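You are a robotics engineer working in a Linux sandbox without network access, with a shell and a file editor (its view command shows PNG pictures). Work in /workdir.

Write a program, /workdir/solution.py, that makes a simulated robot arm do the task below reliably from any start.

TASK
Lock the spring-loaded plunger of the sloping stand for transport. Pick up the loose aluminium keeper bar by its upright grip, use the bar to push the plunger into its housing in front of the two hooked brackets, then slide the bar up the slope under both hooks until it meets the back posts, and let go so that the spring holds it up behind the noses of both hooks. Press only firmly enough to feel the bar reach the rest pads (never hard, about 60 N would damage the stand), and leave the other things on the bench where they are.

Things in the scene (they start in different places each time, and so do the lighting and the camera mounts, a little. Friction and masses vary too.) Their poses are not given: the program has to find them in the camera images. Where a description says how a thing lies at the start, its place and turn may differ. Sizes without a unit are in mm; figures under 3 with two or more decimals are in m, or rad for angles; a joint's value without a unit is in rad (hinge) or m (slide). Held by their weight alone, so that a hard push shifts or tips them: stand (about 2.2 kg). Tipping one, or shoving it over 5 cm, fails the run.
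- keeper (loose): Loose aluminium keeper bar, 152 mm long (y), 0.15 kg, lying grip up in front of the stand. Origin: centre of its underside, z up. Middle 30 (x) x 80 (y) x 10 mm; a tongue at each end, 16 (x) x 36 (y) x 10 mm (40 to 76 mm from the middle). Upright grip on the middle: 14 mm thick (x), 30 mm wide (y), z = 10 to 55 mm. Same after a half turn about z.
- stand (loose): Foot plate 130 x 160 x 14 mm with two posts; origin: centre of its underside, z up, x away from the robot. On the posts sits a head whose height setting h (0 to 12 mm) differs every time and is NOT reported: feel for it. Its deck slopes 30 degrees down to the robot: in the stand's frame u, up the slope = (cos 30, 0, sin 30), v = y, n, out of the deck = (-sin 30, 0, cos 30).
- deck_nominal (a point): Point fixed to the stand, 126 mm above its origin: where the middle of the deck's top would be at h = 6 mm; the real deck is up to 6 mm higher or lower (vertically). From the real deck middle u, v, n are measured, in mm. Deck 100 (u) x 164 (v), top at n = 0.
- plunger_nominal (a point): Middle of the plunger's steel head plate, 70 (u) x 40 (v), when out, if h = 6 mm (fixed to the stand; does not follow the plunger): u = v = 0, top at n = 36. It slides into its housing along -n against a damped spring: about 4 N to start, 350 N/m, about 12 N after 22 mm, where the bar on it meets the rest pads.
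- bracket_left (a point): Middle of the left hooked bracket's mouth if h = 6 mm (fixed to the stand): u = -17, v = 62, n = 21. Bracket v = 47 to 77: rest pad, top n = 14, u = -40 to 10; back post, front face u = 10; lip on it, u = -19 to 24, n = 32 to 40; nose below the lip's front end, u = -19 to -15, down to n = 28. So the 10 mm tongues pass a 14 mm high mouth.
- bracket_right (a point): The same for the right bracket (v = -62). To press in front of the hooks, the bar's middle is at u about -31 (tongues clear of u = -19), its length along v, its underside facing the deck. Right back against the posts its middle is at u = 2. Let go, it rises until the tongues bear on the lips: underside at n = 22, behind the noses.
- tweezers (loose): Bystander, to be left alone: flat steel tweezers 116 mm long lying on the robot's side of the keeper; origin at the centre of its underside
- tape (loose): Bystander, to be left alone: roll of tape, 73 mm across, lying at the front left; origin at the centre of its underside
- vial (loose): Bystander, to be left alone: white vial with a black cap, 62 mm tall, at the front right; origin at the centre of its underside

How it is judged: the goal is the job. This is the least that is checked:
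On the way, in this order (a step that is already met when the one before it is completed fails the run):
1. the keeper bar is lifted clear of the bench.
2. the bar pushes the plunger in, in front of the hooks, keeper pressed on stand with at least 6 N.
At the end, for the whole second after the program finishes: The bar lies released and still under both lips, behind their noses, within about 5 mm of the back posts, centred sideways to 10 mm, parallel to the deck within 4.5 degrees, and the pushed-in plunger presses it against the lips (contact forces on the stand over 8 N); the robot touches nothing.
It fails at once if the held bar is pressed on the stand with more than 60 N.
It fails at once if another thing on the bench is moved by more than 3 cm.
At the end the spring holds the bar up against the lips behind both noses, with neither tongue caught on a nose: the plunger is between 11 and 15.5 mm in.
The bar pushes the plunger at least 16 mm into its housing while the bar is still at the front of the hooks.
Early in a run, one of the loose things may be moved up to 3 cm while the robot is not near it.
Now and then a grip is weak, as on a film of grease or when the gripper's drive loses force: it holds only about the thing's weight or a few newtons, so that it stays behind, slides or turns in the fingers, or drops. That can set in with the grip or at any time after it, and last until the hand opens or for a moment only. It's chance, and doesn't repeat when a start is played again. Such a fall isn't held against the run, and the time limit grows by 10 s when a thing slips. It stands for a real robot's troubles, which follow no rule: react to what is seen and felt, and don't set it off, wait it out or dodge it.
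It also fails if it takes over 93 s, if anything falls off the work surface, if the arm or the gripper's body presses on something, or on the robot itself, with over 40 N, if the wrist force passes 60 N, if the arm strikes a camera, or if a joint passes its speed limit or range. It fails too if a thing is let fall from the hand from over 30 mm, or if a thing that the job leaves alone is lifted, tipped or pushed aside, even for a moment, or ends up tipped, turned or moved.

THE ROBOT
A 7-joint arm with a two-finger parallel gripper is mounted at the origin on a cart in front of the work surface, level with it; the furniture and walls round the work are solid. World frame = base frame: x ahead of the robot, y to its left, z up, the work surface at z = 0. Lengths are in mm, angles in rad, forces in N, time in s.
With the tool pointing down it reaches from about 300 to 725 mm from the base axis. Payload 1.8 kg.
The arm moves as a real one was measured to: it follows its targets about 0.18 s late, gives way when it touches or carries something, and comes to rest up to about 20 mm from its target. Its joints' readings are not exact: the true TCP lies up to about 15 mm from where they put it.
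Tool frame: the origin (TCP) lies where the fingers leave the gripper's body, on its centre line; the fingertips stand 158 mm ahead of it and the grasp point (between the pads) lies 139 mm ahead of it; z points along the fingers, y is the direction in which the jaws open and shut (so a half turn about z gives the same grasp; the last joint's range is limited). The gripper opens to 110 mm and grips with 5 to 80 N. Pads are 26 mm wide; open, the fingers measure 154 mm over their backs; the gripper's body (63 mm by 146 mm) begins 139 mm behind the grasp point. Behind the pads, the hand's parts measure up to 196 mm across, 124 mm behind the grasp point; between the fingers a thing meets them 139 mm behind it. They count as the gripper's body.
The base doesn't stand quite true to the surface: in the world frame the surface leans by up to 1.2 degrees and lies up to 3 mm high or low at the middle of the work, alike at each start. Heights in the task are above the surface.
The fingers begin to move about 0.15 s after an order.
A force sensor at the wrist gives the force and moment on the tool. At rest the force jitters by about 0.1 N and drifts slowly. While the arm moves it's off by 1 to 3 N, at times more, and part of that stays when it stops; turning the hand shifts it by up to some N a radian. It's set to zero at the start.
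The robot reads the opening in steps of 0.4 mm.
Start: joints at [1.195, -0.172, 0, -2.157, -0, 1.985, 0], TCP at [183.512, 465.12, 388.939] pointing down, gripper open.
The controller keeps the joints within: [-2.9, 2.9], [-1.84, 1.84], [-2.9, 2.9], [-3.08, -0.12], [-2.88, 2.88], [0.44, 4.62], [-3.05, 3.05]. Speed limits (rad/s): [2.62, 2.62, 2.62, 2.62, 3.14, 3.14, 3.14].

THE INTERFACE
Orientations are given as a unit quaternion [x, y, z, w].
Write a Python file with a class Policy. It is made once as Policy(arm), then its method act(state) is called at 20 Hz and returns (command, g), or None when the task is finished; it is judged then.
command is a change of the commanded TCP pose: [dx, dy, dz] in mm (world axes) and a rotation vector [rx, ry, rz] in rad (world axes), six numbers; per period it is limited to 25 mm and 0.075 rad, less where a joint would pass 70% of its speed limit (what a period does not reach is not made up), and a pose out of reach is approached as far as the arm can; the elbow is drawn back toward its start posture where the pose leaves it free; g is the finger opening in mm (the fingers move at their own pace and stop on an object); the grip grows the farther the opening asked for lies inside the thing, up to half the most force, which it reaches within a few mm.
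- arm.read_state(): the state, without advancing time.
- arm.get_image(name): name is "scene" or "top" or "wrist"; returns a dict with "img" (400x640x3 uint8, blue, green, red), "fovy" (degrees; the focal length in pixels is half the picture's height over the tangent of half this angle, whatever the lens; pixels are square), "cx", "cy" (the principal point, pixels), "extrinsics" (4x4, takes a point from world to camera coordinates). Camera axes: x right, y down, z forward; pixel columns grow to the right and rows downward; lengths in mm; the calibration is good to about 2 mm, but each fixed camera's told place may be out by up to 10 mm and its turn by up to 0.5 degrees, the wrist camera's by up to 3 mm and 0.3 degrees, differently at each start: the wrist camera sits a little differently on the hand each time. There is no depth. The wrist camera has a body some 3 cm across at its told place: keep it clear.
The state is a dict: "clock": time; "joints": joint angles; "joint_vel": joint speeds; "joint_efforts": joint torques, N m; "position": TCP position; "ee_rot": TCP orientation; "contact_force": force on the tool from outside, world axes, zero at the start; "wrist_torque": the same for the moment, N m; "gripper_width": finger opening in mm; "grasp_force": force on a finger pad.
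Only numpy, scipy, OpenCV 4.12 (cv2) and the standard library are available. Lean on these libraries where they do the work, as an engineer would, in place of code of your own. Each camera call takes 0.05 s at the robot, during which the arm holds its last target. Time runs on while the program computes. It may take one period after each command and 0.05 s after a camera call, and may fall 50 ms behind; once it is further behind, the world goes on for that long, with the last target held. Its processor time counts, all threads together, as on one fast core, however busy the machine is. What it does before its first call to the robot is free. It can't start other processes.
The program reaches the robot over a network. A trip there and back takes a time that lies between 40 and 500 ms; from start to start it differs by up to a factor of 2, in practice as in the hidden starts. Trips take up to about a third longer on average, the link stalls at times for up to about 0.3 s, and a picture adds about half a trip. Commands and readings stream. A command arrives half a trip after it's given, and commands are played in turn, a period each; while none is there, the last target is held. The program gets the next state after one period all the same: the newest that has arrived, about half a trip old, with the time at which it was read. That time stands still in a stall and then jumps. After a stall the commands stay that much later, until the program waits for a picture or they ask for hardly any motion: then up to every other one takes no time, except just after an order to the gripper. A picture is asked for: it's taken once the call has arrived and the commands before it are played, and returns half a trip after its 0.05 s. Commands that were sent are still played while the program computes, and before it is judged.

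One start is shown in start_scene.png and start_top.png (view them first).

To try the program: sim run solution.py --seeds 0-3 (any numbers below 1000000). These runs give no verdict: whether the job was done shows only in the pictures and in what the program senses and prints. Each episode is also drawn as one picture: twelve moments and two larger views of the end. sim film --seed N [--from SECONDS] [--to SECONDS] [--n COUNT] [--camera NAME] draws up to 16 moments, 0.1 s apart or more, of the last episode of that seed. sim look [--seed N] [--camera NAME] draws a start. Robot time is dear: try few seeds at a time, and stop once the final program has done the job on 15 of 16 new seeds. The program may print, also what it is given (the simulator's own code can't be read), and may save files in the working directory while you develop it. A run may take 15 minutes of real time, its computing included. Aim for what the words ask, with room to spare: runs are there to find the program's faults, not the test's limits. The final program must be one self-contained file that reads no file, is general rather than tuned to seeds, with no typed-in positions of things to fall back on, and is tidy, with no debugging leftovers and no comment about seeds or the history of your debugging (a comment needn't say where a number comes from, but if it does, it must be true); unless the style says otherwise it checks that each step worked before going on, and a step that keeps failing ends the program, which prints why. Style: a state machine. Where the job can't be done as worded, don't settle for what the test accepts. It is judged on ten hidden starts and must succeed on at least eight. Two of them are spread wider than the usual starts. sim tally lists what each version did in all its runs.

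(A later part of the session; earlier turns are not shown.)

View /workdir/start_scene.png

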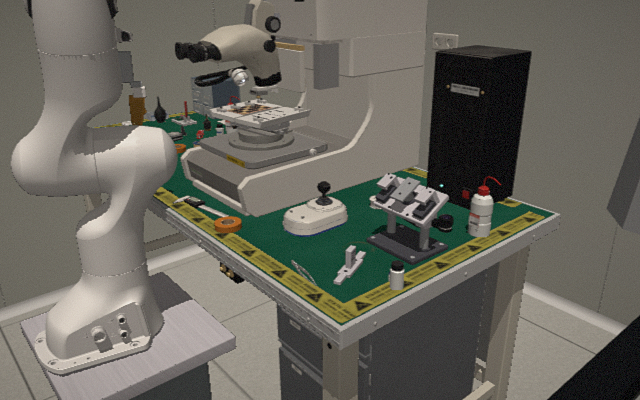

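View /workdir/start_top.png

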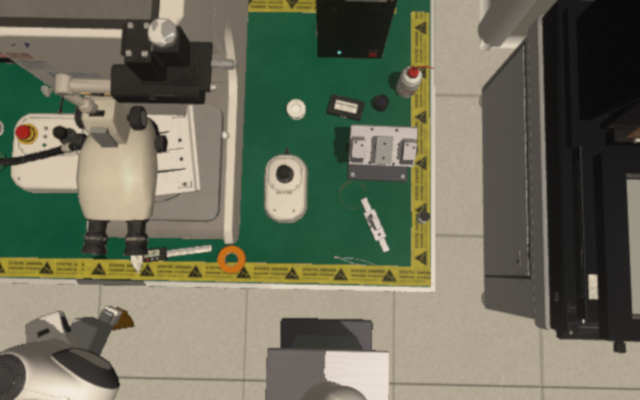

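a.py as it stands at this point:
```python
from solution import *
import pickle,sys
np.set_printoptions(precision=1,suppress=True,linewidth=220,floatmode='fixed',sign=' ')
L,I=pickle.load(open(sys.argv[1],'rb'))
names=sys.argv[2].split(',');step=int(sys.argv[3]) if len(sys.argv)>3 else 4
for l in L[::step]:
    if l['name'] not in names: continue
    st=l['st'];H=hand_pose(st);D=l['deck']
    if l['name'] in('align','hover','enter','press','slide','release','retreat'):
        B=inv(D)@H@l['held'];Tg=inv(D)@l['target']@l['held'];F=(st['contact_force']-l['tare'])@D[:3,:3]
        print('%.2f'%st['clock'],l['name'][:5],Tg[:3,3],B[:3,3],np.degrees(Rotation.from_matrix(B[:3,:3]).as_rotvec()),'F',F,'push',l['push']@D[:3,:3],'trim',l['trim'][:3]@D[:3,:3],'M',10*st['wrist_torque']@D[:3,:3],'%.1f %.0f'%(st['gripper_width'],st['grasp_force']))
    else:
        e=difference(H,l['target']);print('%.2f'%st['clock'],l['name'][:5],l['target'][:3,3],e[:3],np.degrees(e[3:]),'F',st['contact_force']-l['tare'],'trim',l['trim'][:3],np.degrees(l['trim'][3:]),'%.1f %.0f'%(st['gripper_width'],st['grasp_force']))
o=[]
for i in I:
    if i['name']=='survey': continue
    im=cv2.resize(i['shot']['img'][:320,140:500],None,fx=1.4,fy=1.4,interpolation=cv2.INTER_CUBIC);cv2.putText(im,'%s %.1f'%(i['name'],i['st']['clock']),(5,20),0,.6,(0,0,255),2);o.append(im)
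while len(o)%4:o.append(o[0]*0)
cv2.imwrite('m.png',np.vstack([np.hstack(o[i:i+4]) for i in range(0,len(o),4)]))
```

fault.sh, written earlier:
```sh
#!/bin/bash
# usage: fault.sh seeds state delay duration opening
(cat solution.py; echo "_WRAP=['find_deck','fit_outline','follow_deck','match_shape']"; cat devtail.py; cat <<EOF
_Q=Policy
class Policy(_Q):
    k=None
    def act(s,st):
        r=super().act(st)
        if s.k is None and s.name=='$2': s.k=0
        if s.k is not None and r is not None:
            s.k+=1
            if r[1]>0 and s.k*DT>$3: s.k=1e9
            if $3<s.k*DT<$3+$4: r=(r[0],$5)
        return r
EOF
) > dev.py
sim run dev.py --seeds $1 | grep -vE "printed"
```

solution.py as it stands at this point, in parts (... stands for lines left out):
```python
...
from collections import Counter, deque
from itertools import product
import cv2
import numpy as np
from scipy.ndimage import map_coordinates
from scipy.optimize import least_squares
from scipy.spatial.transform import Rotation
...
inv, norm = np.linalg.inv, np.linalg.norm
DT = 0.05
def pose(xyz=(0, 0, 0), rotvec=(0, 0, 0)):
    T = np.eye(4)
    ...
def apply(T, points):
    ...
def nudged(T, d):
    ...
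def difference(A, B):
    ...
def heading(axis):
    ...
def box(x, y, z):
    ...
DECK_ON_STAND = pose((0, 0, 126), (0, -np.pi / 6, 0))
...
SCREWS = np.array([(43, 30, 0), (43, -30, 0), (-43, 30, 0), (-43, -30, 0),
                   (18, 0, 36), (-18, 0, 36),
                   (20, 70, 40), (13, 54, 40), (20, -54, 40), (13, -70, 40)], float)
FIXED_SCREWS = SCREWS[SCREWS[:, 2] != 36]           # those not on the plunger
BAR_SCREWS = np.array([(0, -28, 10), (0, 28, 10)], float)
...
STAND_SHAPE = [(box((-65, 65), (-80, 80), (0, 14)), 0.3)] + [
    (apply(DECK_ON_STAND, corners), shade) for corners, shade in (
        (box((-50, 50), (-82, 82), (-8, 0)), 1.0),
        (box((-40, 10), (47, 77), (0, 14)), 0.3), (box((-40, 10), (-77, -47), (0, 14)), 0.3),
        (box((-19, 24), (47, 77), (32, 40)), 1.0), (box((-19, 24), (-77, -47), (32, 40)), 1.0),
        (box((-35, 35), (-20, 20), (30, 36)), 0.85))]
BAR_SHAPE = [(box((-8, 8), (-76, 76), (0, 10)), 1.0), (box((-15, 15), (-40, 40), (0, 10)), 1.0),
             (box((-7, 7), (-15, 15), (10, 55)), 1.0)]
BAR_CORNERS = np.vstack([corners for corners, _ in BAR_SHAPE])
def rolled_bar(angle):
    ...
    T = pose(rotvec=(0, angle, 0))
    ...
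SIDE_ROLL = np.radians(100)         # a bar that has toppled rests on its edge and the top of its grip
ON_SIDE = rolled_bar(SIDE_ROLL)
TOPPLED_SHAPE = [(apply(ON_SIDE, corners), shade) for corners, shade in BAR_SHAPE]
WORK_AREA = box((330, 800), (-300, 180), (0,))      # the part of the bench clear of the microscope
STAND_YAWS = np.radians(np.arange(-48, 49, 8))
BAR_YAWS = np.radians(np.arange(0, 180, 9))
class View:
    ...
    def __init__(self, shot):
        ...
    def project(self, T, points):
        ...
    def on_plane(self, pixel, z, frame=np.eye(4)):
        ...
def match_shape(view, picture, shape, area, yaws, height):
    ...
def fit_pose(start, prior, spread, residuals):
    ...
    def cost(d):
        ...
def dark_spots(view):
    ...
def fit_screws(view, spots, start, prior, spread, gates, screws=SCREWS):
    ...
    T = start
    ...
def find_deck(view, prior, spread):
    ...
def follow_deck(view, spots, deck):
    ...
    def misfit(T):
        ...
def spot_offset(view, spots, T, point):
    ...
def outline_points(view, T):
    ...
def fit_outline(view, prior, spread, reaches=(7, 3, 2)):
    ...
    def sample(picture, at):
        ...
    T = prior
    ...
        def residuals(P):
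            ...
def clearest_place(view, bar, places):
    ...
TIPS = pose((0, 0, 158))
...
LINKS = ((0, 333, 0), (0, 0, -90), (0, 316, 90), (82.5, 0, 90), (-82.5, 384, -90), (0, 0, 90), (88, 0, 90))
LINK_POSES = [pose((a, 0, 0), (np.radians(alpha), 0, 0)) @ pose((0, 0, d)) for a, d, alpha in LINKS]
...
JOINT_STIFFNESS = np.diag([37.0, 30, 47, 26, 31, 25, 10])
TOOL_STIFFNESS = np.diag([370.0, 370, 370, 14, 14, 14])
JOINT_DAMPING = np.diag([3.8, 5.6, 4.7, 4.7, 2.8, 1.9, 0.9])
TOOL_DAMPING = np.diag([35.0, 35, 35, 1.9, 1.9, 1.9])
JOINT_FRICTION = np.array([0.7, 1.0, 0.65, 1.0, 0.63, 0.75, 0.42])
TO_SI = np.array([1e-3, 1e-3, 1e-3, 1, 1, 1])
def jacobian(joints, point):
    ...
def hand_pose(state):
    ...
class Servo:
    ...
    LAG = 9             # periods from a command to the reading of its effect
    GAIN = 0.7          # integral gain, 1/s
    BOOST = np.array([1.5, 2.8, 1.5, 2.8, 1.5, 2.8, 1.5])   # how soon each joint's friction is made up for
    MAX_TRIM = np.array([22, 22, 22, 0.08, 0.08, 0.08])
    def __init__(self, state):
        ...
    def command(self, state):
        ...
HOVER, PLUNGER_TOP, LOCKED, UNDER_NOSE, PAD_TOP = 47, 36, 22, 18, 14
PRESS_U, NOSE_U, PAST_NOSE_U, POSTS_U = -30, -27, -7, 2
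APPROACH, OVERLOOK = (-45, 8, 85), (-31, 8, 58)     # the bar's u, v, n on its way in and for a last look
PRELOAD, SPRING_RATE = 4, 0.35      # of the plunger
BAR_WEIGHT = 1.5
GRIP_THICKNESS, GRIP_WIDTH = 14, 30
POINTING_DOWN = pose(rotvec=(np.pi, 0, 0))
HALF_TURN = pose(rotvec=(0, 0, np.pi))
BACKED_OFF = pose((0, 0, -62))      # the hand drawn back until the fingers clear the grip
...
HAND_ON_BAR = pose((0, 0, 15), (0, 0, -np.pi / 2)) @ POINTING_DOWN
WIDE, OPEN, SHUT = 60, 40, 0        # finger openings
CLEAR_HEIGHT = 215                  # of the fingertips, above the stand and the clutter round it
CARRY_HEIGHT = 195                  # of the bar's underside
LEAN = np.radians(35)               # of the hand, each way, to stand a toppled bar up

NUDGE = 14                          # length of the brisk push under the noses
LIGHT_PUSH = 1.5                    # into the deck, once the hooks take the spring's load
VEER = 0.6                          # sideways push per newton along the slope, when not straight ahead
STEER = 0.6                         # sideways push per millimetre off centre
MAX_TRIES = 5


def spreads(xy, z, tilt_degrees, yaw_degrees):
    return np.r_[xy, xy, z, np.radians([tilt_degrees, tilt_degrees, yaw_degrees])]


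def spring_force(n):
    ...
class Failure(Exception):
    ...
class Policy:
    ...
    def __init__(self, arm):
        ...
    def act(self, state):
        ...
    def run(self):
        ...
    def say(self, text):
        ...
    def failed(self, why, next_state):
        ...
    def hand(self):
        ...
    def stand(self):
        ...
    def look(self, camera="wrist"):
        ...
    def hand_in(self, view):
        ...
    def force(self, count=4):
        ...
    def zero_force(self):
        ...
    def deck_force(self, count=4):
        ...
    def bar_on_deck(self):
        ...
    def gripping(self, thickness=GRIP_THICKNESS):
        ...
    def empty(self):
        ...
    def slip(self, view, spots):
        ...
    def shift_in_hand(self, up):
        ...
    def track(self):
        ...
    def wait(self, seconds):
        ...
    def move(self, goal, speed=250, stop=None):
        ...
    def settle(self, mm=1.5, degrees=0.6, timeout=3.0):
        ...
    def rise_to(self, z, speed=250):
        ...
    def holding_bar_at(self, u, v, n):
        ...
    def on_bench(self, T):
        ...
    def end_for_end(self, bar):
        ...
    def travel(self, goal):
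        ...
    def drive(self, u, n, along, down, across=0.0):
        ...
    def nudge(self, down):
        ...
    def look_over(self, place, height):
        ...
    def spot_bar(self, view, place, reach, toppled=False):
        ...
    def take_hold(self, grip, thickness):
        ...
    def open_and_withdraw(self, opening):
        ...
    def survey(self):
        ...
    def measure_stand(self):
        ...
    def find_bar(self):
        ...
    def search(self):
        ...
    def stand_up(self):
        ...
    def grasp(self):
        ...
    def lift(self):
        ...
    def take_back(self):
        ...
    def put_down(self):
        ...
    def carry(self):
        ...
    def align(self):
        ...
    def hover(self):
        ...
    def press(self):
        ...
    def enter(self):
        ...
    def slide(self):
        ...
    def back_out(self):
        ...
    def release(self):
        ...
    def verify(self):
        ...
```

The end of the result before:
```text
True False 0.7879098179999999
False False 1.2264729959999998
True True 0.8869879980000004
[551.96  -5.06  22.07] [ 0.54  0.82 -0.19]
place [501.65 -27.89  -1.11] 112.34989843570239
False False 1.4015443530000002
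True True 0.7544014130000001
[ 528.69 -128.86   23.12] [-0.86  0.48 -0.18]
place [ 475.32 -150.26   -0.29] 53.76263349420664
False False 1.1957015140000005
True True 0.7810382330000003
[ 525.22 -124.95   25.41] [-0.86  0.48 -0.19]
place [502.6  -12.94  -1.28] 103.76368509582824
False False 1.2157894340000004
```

```bash
cd /workdir; sed -i 's/^MAX_TRIES = 5/MAX_TRIES = 6/' solution.py; ./fault.sh 12 carry 1.2 0.4 30 | awk '/fell/{p=1} p||/seed|peaks/' | grep -v match_sh;  ./fault.sh 10 carry 2.3 0.4 30 | awk '/fell/{p=1} p||/seed|peaks/'| grep -v match_sh
```

```text
seed 12: stopped at 27.87 s: the arm or the gripper's body pressed on something with over 40 N (arm wrist2 on bond_tester_c10) (27.87 s, 1.34 s of it while the program computed)
  peaks (forces smoothed over 0.04 s; joint_speed as a share of its limit): {'wrist_N': 5.36, 'joint_speed': 0.47}
     20.3 s  the bar fell out of the hand
     20.3 s  search
          fit_outline [  0.96 108.  ] [577.8  -10.93  19.31] [-178.98   79.67 -112.02] 0.05s
     23.5 s  find_bar
          fit_outline [ 0.37 34.  ] [589.15  -6.91 -68.57] [-0.16  0.25 66.73] 0.06s
          fit_outline [  1. 122.] [579.49  -8.99  21.1 ] [-178.55   79.52 -111.39] 0.06s
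     25.7 s  the bar lies on its side
     25.7 s  stand_up
seed 12 drawn, picture: /workdir/pics/film_23_12.png
1 run
seed 10: ran (92.61 s, 3.21 s of it while the program computed)
  peaks (forces smoothed over 0.04 s; joint_speed as a share of its limit): {'wrist_N': 5.62, 'joint_speed': 0.41}
     19.9 s  the bar fell out of the hand
     19.9 s  search
          fit_outline [ 1. 97.] [448.3  -90.15  22.2 ] [178.18  79.87 -13.16] 0.05s
     23.4 s  find_bar
          fit_outline [ 0.34 30.  ] [ 441.47 -100.21  -72.89] [ -0.39  -0.34 -10.57] 0.05s
          fit_outline [  1. 122.] [451.19 -92.14  20.95] [177.06  79.67 -14.09] 0.05s
     26.9 s  the bar lies on its side
     26.9 s  stand_up
          fit_outline [  0.99 196.  ] [445.74 -84.69  15.61] [176.81  79.95 -13.88] 0.07s
     45.4 s  find_bar
          fit_outline [ 0.39 36.  ] [ 480.59 -153.15  -35.66] [-0.31  0.28 53.55] 0.07s
          fit_outline [  0.98 127.  ] [ 474.04 -153.44   19.12] [-177.63   79.41 -124.03] 0.06s
     49.7 s  the bar lies on its side
     49.7 s  stand_up
          fit_outline [  1. 111.] [ 471.02 -151.97   19.13] [-177.66   79.26 -123.67] 0.06s
     61.6 s  the fingers have no firm hold of the grip
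     61.6 s  find_bar
          fit_outline [ 0.35 31.  ] [ 476.95 -151.6   -28.13] [-0.29  0.29 54.4 ] 0.06s
          fit_outline [  0.98 121.  ] [ 470.86 -152.91   19.57] [-177.65   79.44 -123.37] 0.05s
     66.0 s  the bar lies on its side
     66.0 s  stand_up
          fit_outline [  1. 112.] [ 468.31 -150.59   18.57] [-177.61   79.35 -122.95] 0.07s
     82.4 s  find_bar
          fit_outline [ 0.38 36.  ] [ 481.51 -150.26  -25.26] [-0.28  0.3  55.33] 0.06s
          fit_outline [  0.98 127.  ] [ 475.49 -151.73   19.19] [-177.74   79.41 -122.64] 0.06s
     86.7 s  the bar lies on its side
     86.7 s  stand_up
    min grasp [ 0.   19.33 15.88] width 1.512 29.862000000000002
    d/r2312356.pkl
seed 10 drawn, picture: /workdir/pics/film_24_10.png
1 run
```

View /workdir/pics/film_23_12.png

```bash
cd /workdir; python3 a.py d/r2312356.pkl stand_up 10 | cut -c1-170 | awk '$1<63'; sim film --seed 10 --from 49 --to 63 --n 12
```

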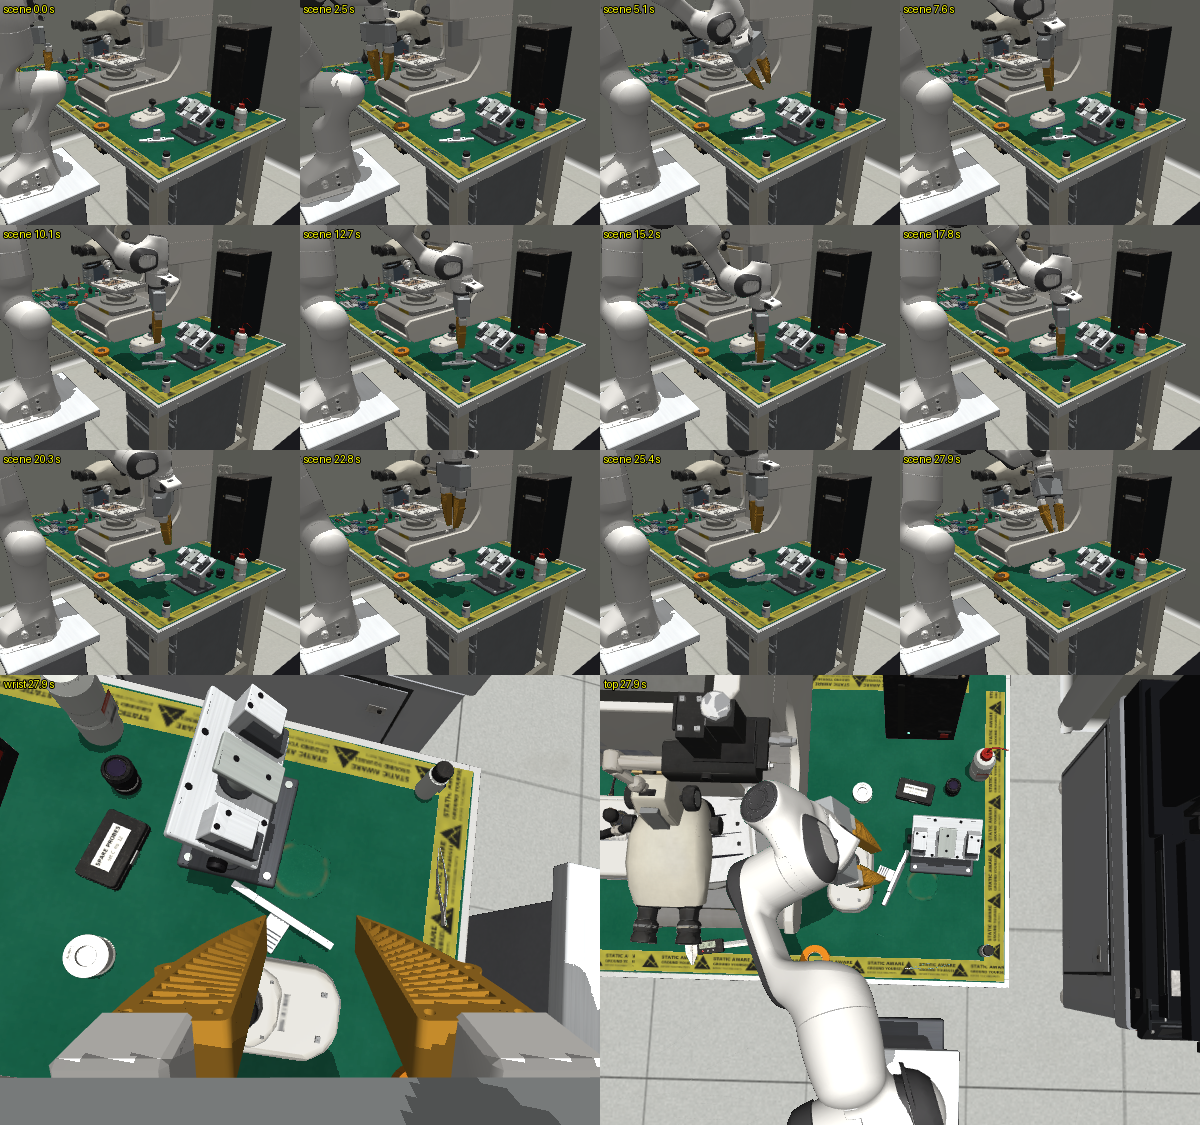

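```text
27.54 stand [454.0 -50.8 250.2] [ 0.3  0.1  2.7] [-0.4  0.3 -4.1] F [-0.1  0.0 -0.3] trim [-0.5  2.1  3.2] [ 0.4 -0.6 -0.0] 40.1 0
28.04 stand [444.0 -61.2 239.7] [  8.8   9.0  10.6] [ -0.2  -0.0 -22.4] F [-0.4  0.1 -0.5] trim [-0.5  2.1  3.2] [ 0.4 -0.6 -0.0] 60.1 0
28.54 stand [430.9 -74.9 225.9] [ 13.0  11.3  14.1] [  0.0  -0.3 -30.7] F [ 0.7  1.8 -0.1] trim [-0.5  2.1  3.2] [ 0.4 -0.6 -0.0] 60.1 0
29.02 stand [421.6 -84.6 216.1] [  9.9   7.6  10.5] [  0.2  -0.4 -22.2] F [ 0.3  1.7 -1.4] trim [-0.5  2.1  3.2] [ 0.4 -0.6 -0.0] 60.1 0
29.55 stand [420.6 -85.6 188.4] [  0.7   0.4  28.1] [ 0.4 -0.4 -0.6] F [-1.8  1.7 -0.3] trim [-0.5  2.1  3.2] [ 0.4 -0.6 -0.0] 60.1 0
30.03 stand [420.6 -85.6  95.9] [  1.4   0.5  85.7] [ 0.3 -0.7  0.1] F [-1.6  1.4  2.1] trim [-0.5  2.1  3.2] [ 0.4 -0.6 -0.0] 60.1 0
30.54 stand [420.6 -85.6  69.3] [-0.7  0.5 17.8] [ 0.2 -0.6  0.0] F [-0.7  2.6 -1.9] trim [-0.5  2.1  3.2] [ 0.4 -0.6 -0.0] 60.1 0
31.03 stand [420.6 -85.6  69.3] [-0.4  0.9 -4.3] [ 0.1 -0.3  0.0] F [-1.5  1.5 -0.3] trim [ 0.0  1.7  5.1] [ 0.4 -0.5 -0.0] 60.1 0
31.54 stand [420.6 -85.6  69.3] [ 2.5 -0.5  2.1] [-0.2 -0.7  0.0] F [-1.6  1.4 -0.3] trim [-0.7  1.6  5.1] [ 0.4 -0.3 -0.1] 60.1 0
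32.48 stand [420.2 -85.1  64.1] [ 1.1 -0.5  6.9] [-0.1 -0.4 -0.2] F [ 0.0 -0.1 -0.1] trim [-1.1  1.7  4.4] [ 0.4 -0.2 -0.0] 60.1 0
32.98 stand [418.6 -83.2  44.2] [  0.3   0.4  20.0] [ 0.2 -0.1 -0.3] F [ 0.1 -0.6  0.3] trim [-1.2  1.7  4.2] [ 0.5 -0.1  0.0] 60.1 0
33.49 stand [416.7 -80.8  20.2] [  0.8   0.9  24.7] [ 0.2 -0.1 -0.4] F [ 0.3  0.3  0.4] trim [-1.2  1.7  4.2] [ 0.5 -0.1  0.0] 60.1 0
34.00 stand [415.4 -79.2   3.9] [-0.0  2.2 16.0] [ 0.2 -0.0 -0.4] F [ 0.1 -0.0  0.4] trim [-1.2  1.7  4.2] [ 0.5 -0.1  0.0] 60.1 0
34.49 stand [415.3 -79.0   2.1] [-1.4  2.8  2.0] [ 0.2  0.1 -0.3] F [ 0.1 -0.4  0.2] trim [-0.8  0.6  3.7] [ 0.4 -0.1  0.1] 60.1 0
34.97 stand [415.3 -79.0   2.1] [-2.4 -1.7  0.5] [ 0.1  0.1 -0.3] F [-0.0  0.1  0.3] trim [-0.1  0.6  3.5] [ 0.3 -0.2  0.2] 60.1 0
35.49 stand [415.3 -79.0   2.1] [-1.1  2.4  0.8] [ 0.1  0.1  0.3] F [-0.0 -0.0  0.2] trim [-0.1  0.6  3.5] [ 0.3 -0.2  0.2] 59.3 0
35.97 stand [415.3 -79.0   2.1] [-1.4  0.4  0.8] [ 0.1  0.1  0.0] F [-0.2  0.2  0.4] trim [-0.1  0.6  3.5] [ 0.3 -0.2  0.2] 26.5 40
36.48 stand [415.3 -79.0  40.1] [ -1.4  -0.1 -37.2] [ 0.1  0.1 -0.0] F [ 0.0 -0.6  0.3] trim [ 0.0  0.6  3.4] [ 0.3 -0.2  0.2] 28.0 17
36.99 stand [415.3 -79.0 156.1] [   2.7    0.1 -123.1] [ 0.2  0.2  0.1] F [-0.2 -0.2 -2.4] trim [ 0.0  0.6  3.4] [ 0.3 -0.2  0.2] 26.5 40
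37.49 stand [415.4 -79.1 215.0] [  4.9   0.4 -63.4] [ 0.2 -0.1  0.2] F [ 0.6 -0.9 -0.0] trim [ 0.0  0.6  3.4] [ 0.3 -0.2  0.2] 26.5 40
37.97 stand [425.1 -84.6 215.0] [-4.5  5.4 10.4] [-0.1 -0.8 14.3] F [-0.0  0.5 -0.7] trim [ 0.0  0.6  3.4] [ 0.3 -0.2  0.2] 26.5 40
38.50 stand [445.4 -96.1 215.0] [-22.1  10.4  -0.4] [  0.1   0.6  30.1] F [-0.5  0.3 -1.3] trim [ 0.0  0.6  3.4] [ 0.3 -0.2  0.2] 26.5 40
38.99 stand [ 468.7 -109.3  215.0] [-27.6  12.5   0.8] [-0.2  0.8 36.7] F [ 0.5  0.5 -1.3] trim [ 0.0  0.6  3.4] [ 0.3 -0.2  0.2] 26.5 40
39.49 stand [ 487.5 -120.0  215.0] [-23.3   9.3   0.4] [-0.3  1.0 30.2] F [ 1.4 -1.4 -1.1] trim [ 0.0  0.6  3.4] [ 0.3 -0.2  0.2] 26.5 40
39.99 stand [ 494.3 -123.8  214.3] [-8.0  2.0  0.8] [-0.2  0.6 11.1] F [ 1.0 -2.1 -1.3] trim [ 0.0  0.6  3.4] [ 0.3 -0.2  0.2] 26.5 40
40.50 stand [ 494.3 -123.8  149.0] [ 0.8 -1.1 64.7] [ 0.0  0.6  0.2] F [ 1.3 -2.6 -0.7] trim [ 0.0  0.6  3.4] [ 0.3 -0.2  0.2] 26.5 40
40.99 stand [ 494.3 -123.8   56.0] [-1.7 -1.1 98.0] [-0.1  0.6  0.4] F [ 0.2 -2.9 -1.0] trim [ 0.0  0.6  3.4] [ 0.3 -0.2  0.2] 26.5 40
41.49 stand [ 494.3 -123.8   30.4] [-3.5  0.3 26.3] [-0.0  0.7  0.5] F [ 0.9 -2.7 -2.4] trim [ 0.0  0.6  3.4] [ 0.3 -0.2  0.2] 26.5 40
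42.00 stand [ 494.3 -123.8   12.1] [-3.9 -0.7 13.0] [ 0.2  0.9  0.3] F [ 1.4 -2.4 -1.2] trim [ 0.6  0.6  3.7] [ 0.3 -0.3  0.1] 26.5 40
42.49 stand [ 494.3 -123.8    3.0] [-2.7 -0.2  9.5] [ 0.1  0.6  0.4] F [ 1.0 -2.1 -1.2] trim [ 0.9  0.6  3.4] [ 0.3 -0.4  0.1] 26.5 40
43.00 stand [ 494.3 -123.8    3.0] [-2.0 -0.6  0.9] [ 0.1  0.5  0.4] F [ 0.4 -2.4  2.2] trim [ 1.8  0.8  3.1] [ 0.2 -0.6 -0.1] 26.5 40
43.49 stand [ 494.3 -123.8    3.0] [-0.9 -0.5  1.1] [-0.0  0.3  0.4] F [ 1.4 -2.6  0.1] trim [ 2.2  0.9  2.7] [ 0.2 -0.7 -0.2] 38.2 0
43.97 stand [ 494.2 -123.8    5.9] [-1.1 -1.0 -2.4] [-0.1  0.2  0.4] F [ 1.5 -2.5  0.2] trim [ 2.6  1.2  2.5] [ 0.3 -0.8 -0.4] 60.1 0
44.49 stand [ 494.1 -123.6   29.6] [  0.1  -1.2 -25.3] [-0.1  0.0  0.3] F [ 0.8 -2.9 -0.3] trim [ 2.7  1.3  2.4] [ 0.3 -0.8 -0.4] 60.1 0
44.99 stand [ 494.0 -123.4   57.0] [  3.3  -2.7 -28.0] [-0.1 -0.2 -0.0] F [ 1.3 -2.4 -0.4] trim [ 2.7  1.3  2.4] [ 0.3 -0.8 -0.4] 60.1 0
50.53 stand [ 446.1 -125.2  228.3] [ 0.1  0.1  1.4] [-0.1 -0.5 -5.9] F [ 0.9 -0.2  0.3] trim [-1.3  1.9  1.7] [ 0.3 -0.2 -0.2] 60.1 0
51.05 stand [ 461.1 -126.0  224.0] [-14.0   0.6   1.9] [  0.0  -0.2 -23.4] F [ 0.4 -0.6  0.5] trim [-1.3  1.9  1.7] [ 0.3 -0.2 -0.2] 60.1 0
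51.53 stand [ 479.6 -127.1  218.7] [-20.6   0.5   3.9] [  0.0  -0.2 -31.6] F [-0.4 -0.4 -0.3] trim [-1.3  1.9  1.7] [ 0.3 -0.2 -0.2] 60.1 0
52.03 stand [ 491.6 -127.8  215.2] [-14.8  -0.2   1.5] [  0.1   0.2 -20.1] F [-1.5 -0.5 -0.3] trim [-1.3  1.9  1.7] [ 0.3 -0.2 -0.2] 60.1 0
52.54 stand [ 492.4 -127.9  179.7] [-3.8 -1.5 33.0] [ 0.0  0.7 -0.0] F [-1.1 -1.0 -0.3] trim [-1.3  1.9  1.7] [ 0.3 -0.2 -0.2] 60.1 0
53.04 stand [ 492.4 -127.9   86.7] [-0.9  2.0 84.2] [ 0.7 -0.1 -0.4] F [-2.1 -1.7 -0.1] trim [-1.3  1.9  1.7] [ 0.3 -0.2 -0.2] 60.1 0
53.54 stand [ 492.4 -127.9   67.3] [-3.2  1.7  7.4] [ 0.8  0.2 -0.2] F [-1.5 -1.1 -0.1] trim [-1.3  1.9  1.7] [ 0.3 -0.2 -0.2] 60.1 0
54.04 stand [ 492.4 -127.9   67.3] [-0.4  3.7 -4.9] [ 0.8  0.0  0.1] F [-1.4 -1.1  0.4] trim [-0.3  0.9  4.2] [ 0.0 -0.3 -0.2] 60.1 0
54.55 stand [ 492.4 -127.9   67.3] [ 2.2  2.5 -0.1] [ 0.6 -0.4  0.2] F [-1.7 -0.7  0.2] trim [-1.0 -0.5  4.5] [-0.2 -0.2 -0.2] 60.1 0
55.49 stand [ 492.3 -127.8   65.3] [ 2.1  2.2  2.2] [ 0.3 -0.3  0.1] F [ 0.1 -0.2  0.1] trim [-1.7 -1.1  4.5] [-0.3 -0.1 -0.3] 60.1 0
55.97 stand [ 491.4 -127.6   47.4] [-0.4 -0.0 17.9] [ 0.4 -0.0 -0.3] F [ 0.4 -0.5  0.5] trim [-2.1 -1.5  4.4] [-0.4 -0.0 -0.3] 60.1 0
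56.49 stand [ 490.1 -127.3   22.8] [-1.9  0.9 20.9] [ 0.4  0.2 -0.3] F [ 0.2 -0.6  0.3] trim [-2.1 -1.5  4.4] [-0.4 -0.0 -0.3] 60.1 0
56.98 stand [ 489.3 -127.1    6.4] [-2.5  1.0 12.8] [ 0.4  0.2 -0.4] F [ 0.5 -0.5 -0.5] trim [-2.1 -1.5  4.4] [-0.4 -0.0 -0.3] 60.1 0
57.49 stand [ 489.2 -127.1    5.2] [-3.3  1.1  0.4] [ 0.3  0.3 -0.3] F [ 0.6 -0.1  0.1] trim [-1.1 -1.8  4.6] [-0.5 -0.1 -0.2] 60.1 0
57.98 stand [ 489.2 -127.1    5.2] [-2.7  1.0  0.6] [ 0.1  0.3  0.0] F [ 0.1 -0.0  0.1] trim [-0.2 -2.1  4.5] [-0.5 -0.2 -0.2] 60.1 0
58.47 stand [ 489.2 -127.1    5.2] [-2.0  0.3  0.9] [ 0.1  0.2 -0.0] F [ 0.6 -0.5  0.0] trim [-0.2 -2.1  4.5] [-0.5 -0.2 -0.2] 31.0 0
58.98 stand [ 489.2 -127.1    5.2] [-1.8  0.4  0.9] [ 0.2  0.2 -0.0] F [ 0.2 -0.5  0.1] trim [-0.2 -2.1  4.5] [-0.5 -0.2 -0.2] 28.4 13
59.48 stand [ 489.2 -127.1    5.2] [-1.8  0.4  0.9] [ 0.2  0.2 -0.1] F [ 0.3 -0.4  0.1] trim [-0.2 -2.1  4.5] [-0.5 -0.2 -0.2] 28.4 13
59.98 stand [ 489.2 -127.1    5.2] [-1.6  1.2  0.9] [ 0.2  0.2  0.0] F [ 0.2 -0.4 -0.1] trim [-0.2 -2.1  4.5] [-0.5 -0.2 -0.2] 60.1 0
60.48 stand [ 489.2 -126.9   20.4] [ -1.5   0.3 -14.2] [ 0.2  0.1 -0.0] F [-0.0 -0.0 -0.4] trim [ 0.3 -2.4  4.3] [-0.6 -0.3 -0.2] 60.1 0
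60.99 stand [ 489.3 -126.4   49.3] [  3.2  -0.3 -25.5] [ 0.0 -0.3  0.2] F [-0.6 -0.4 -0.3] trim [ 0.3 -2.4  4.3] [-0.6 -0.3 -0.2] 60.1 0
61.49 stand [ 489.3 -126.2   67.0] [  3.5   0.0 -11.9] [ 0.1 -0.4  0.2] F [-0.0 -0.2 -0.7] trim [ 0.3 -2.4  4.3] [-0.6 -0.3 -0.2] 60.1 0
picture: /workdir/pics/part_0_10.png
```

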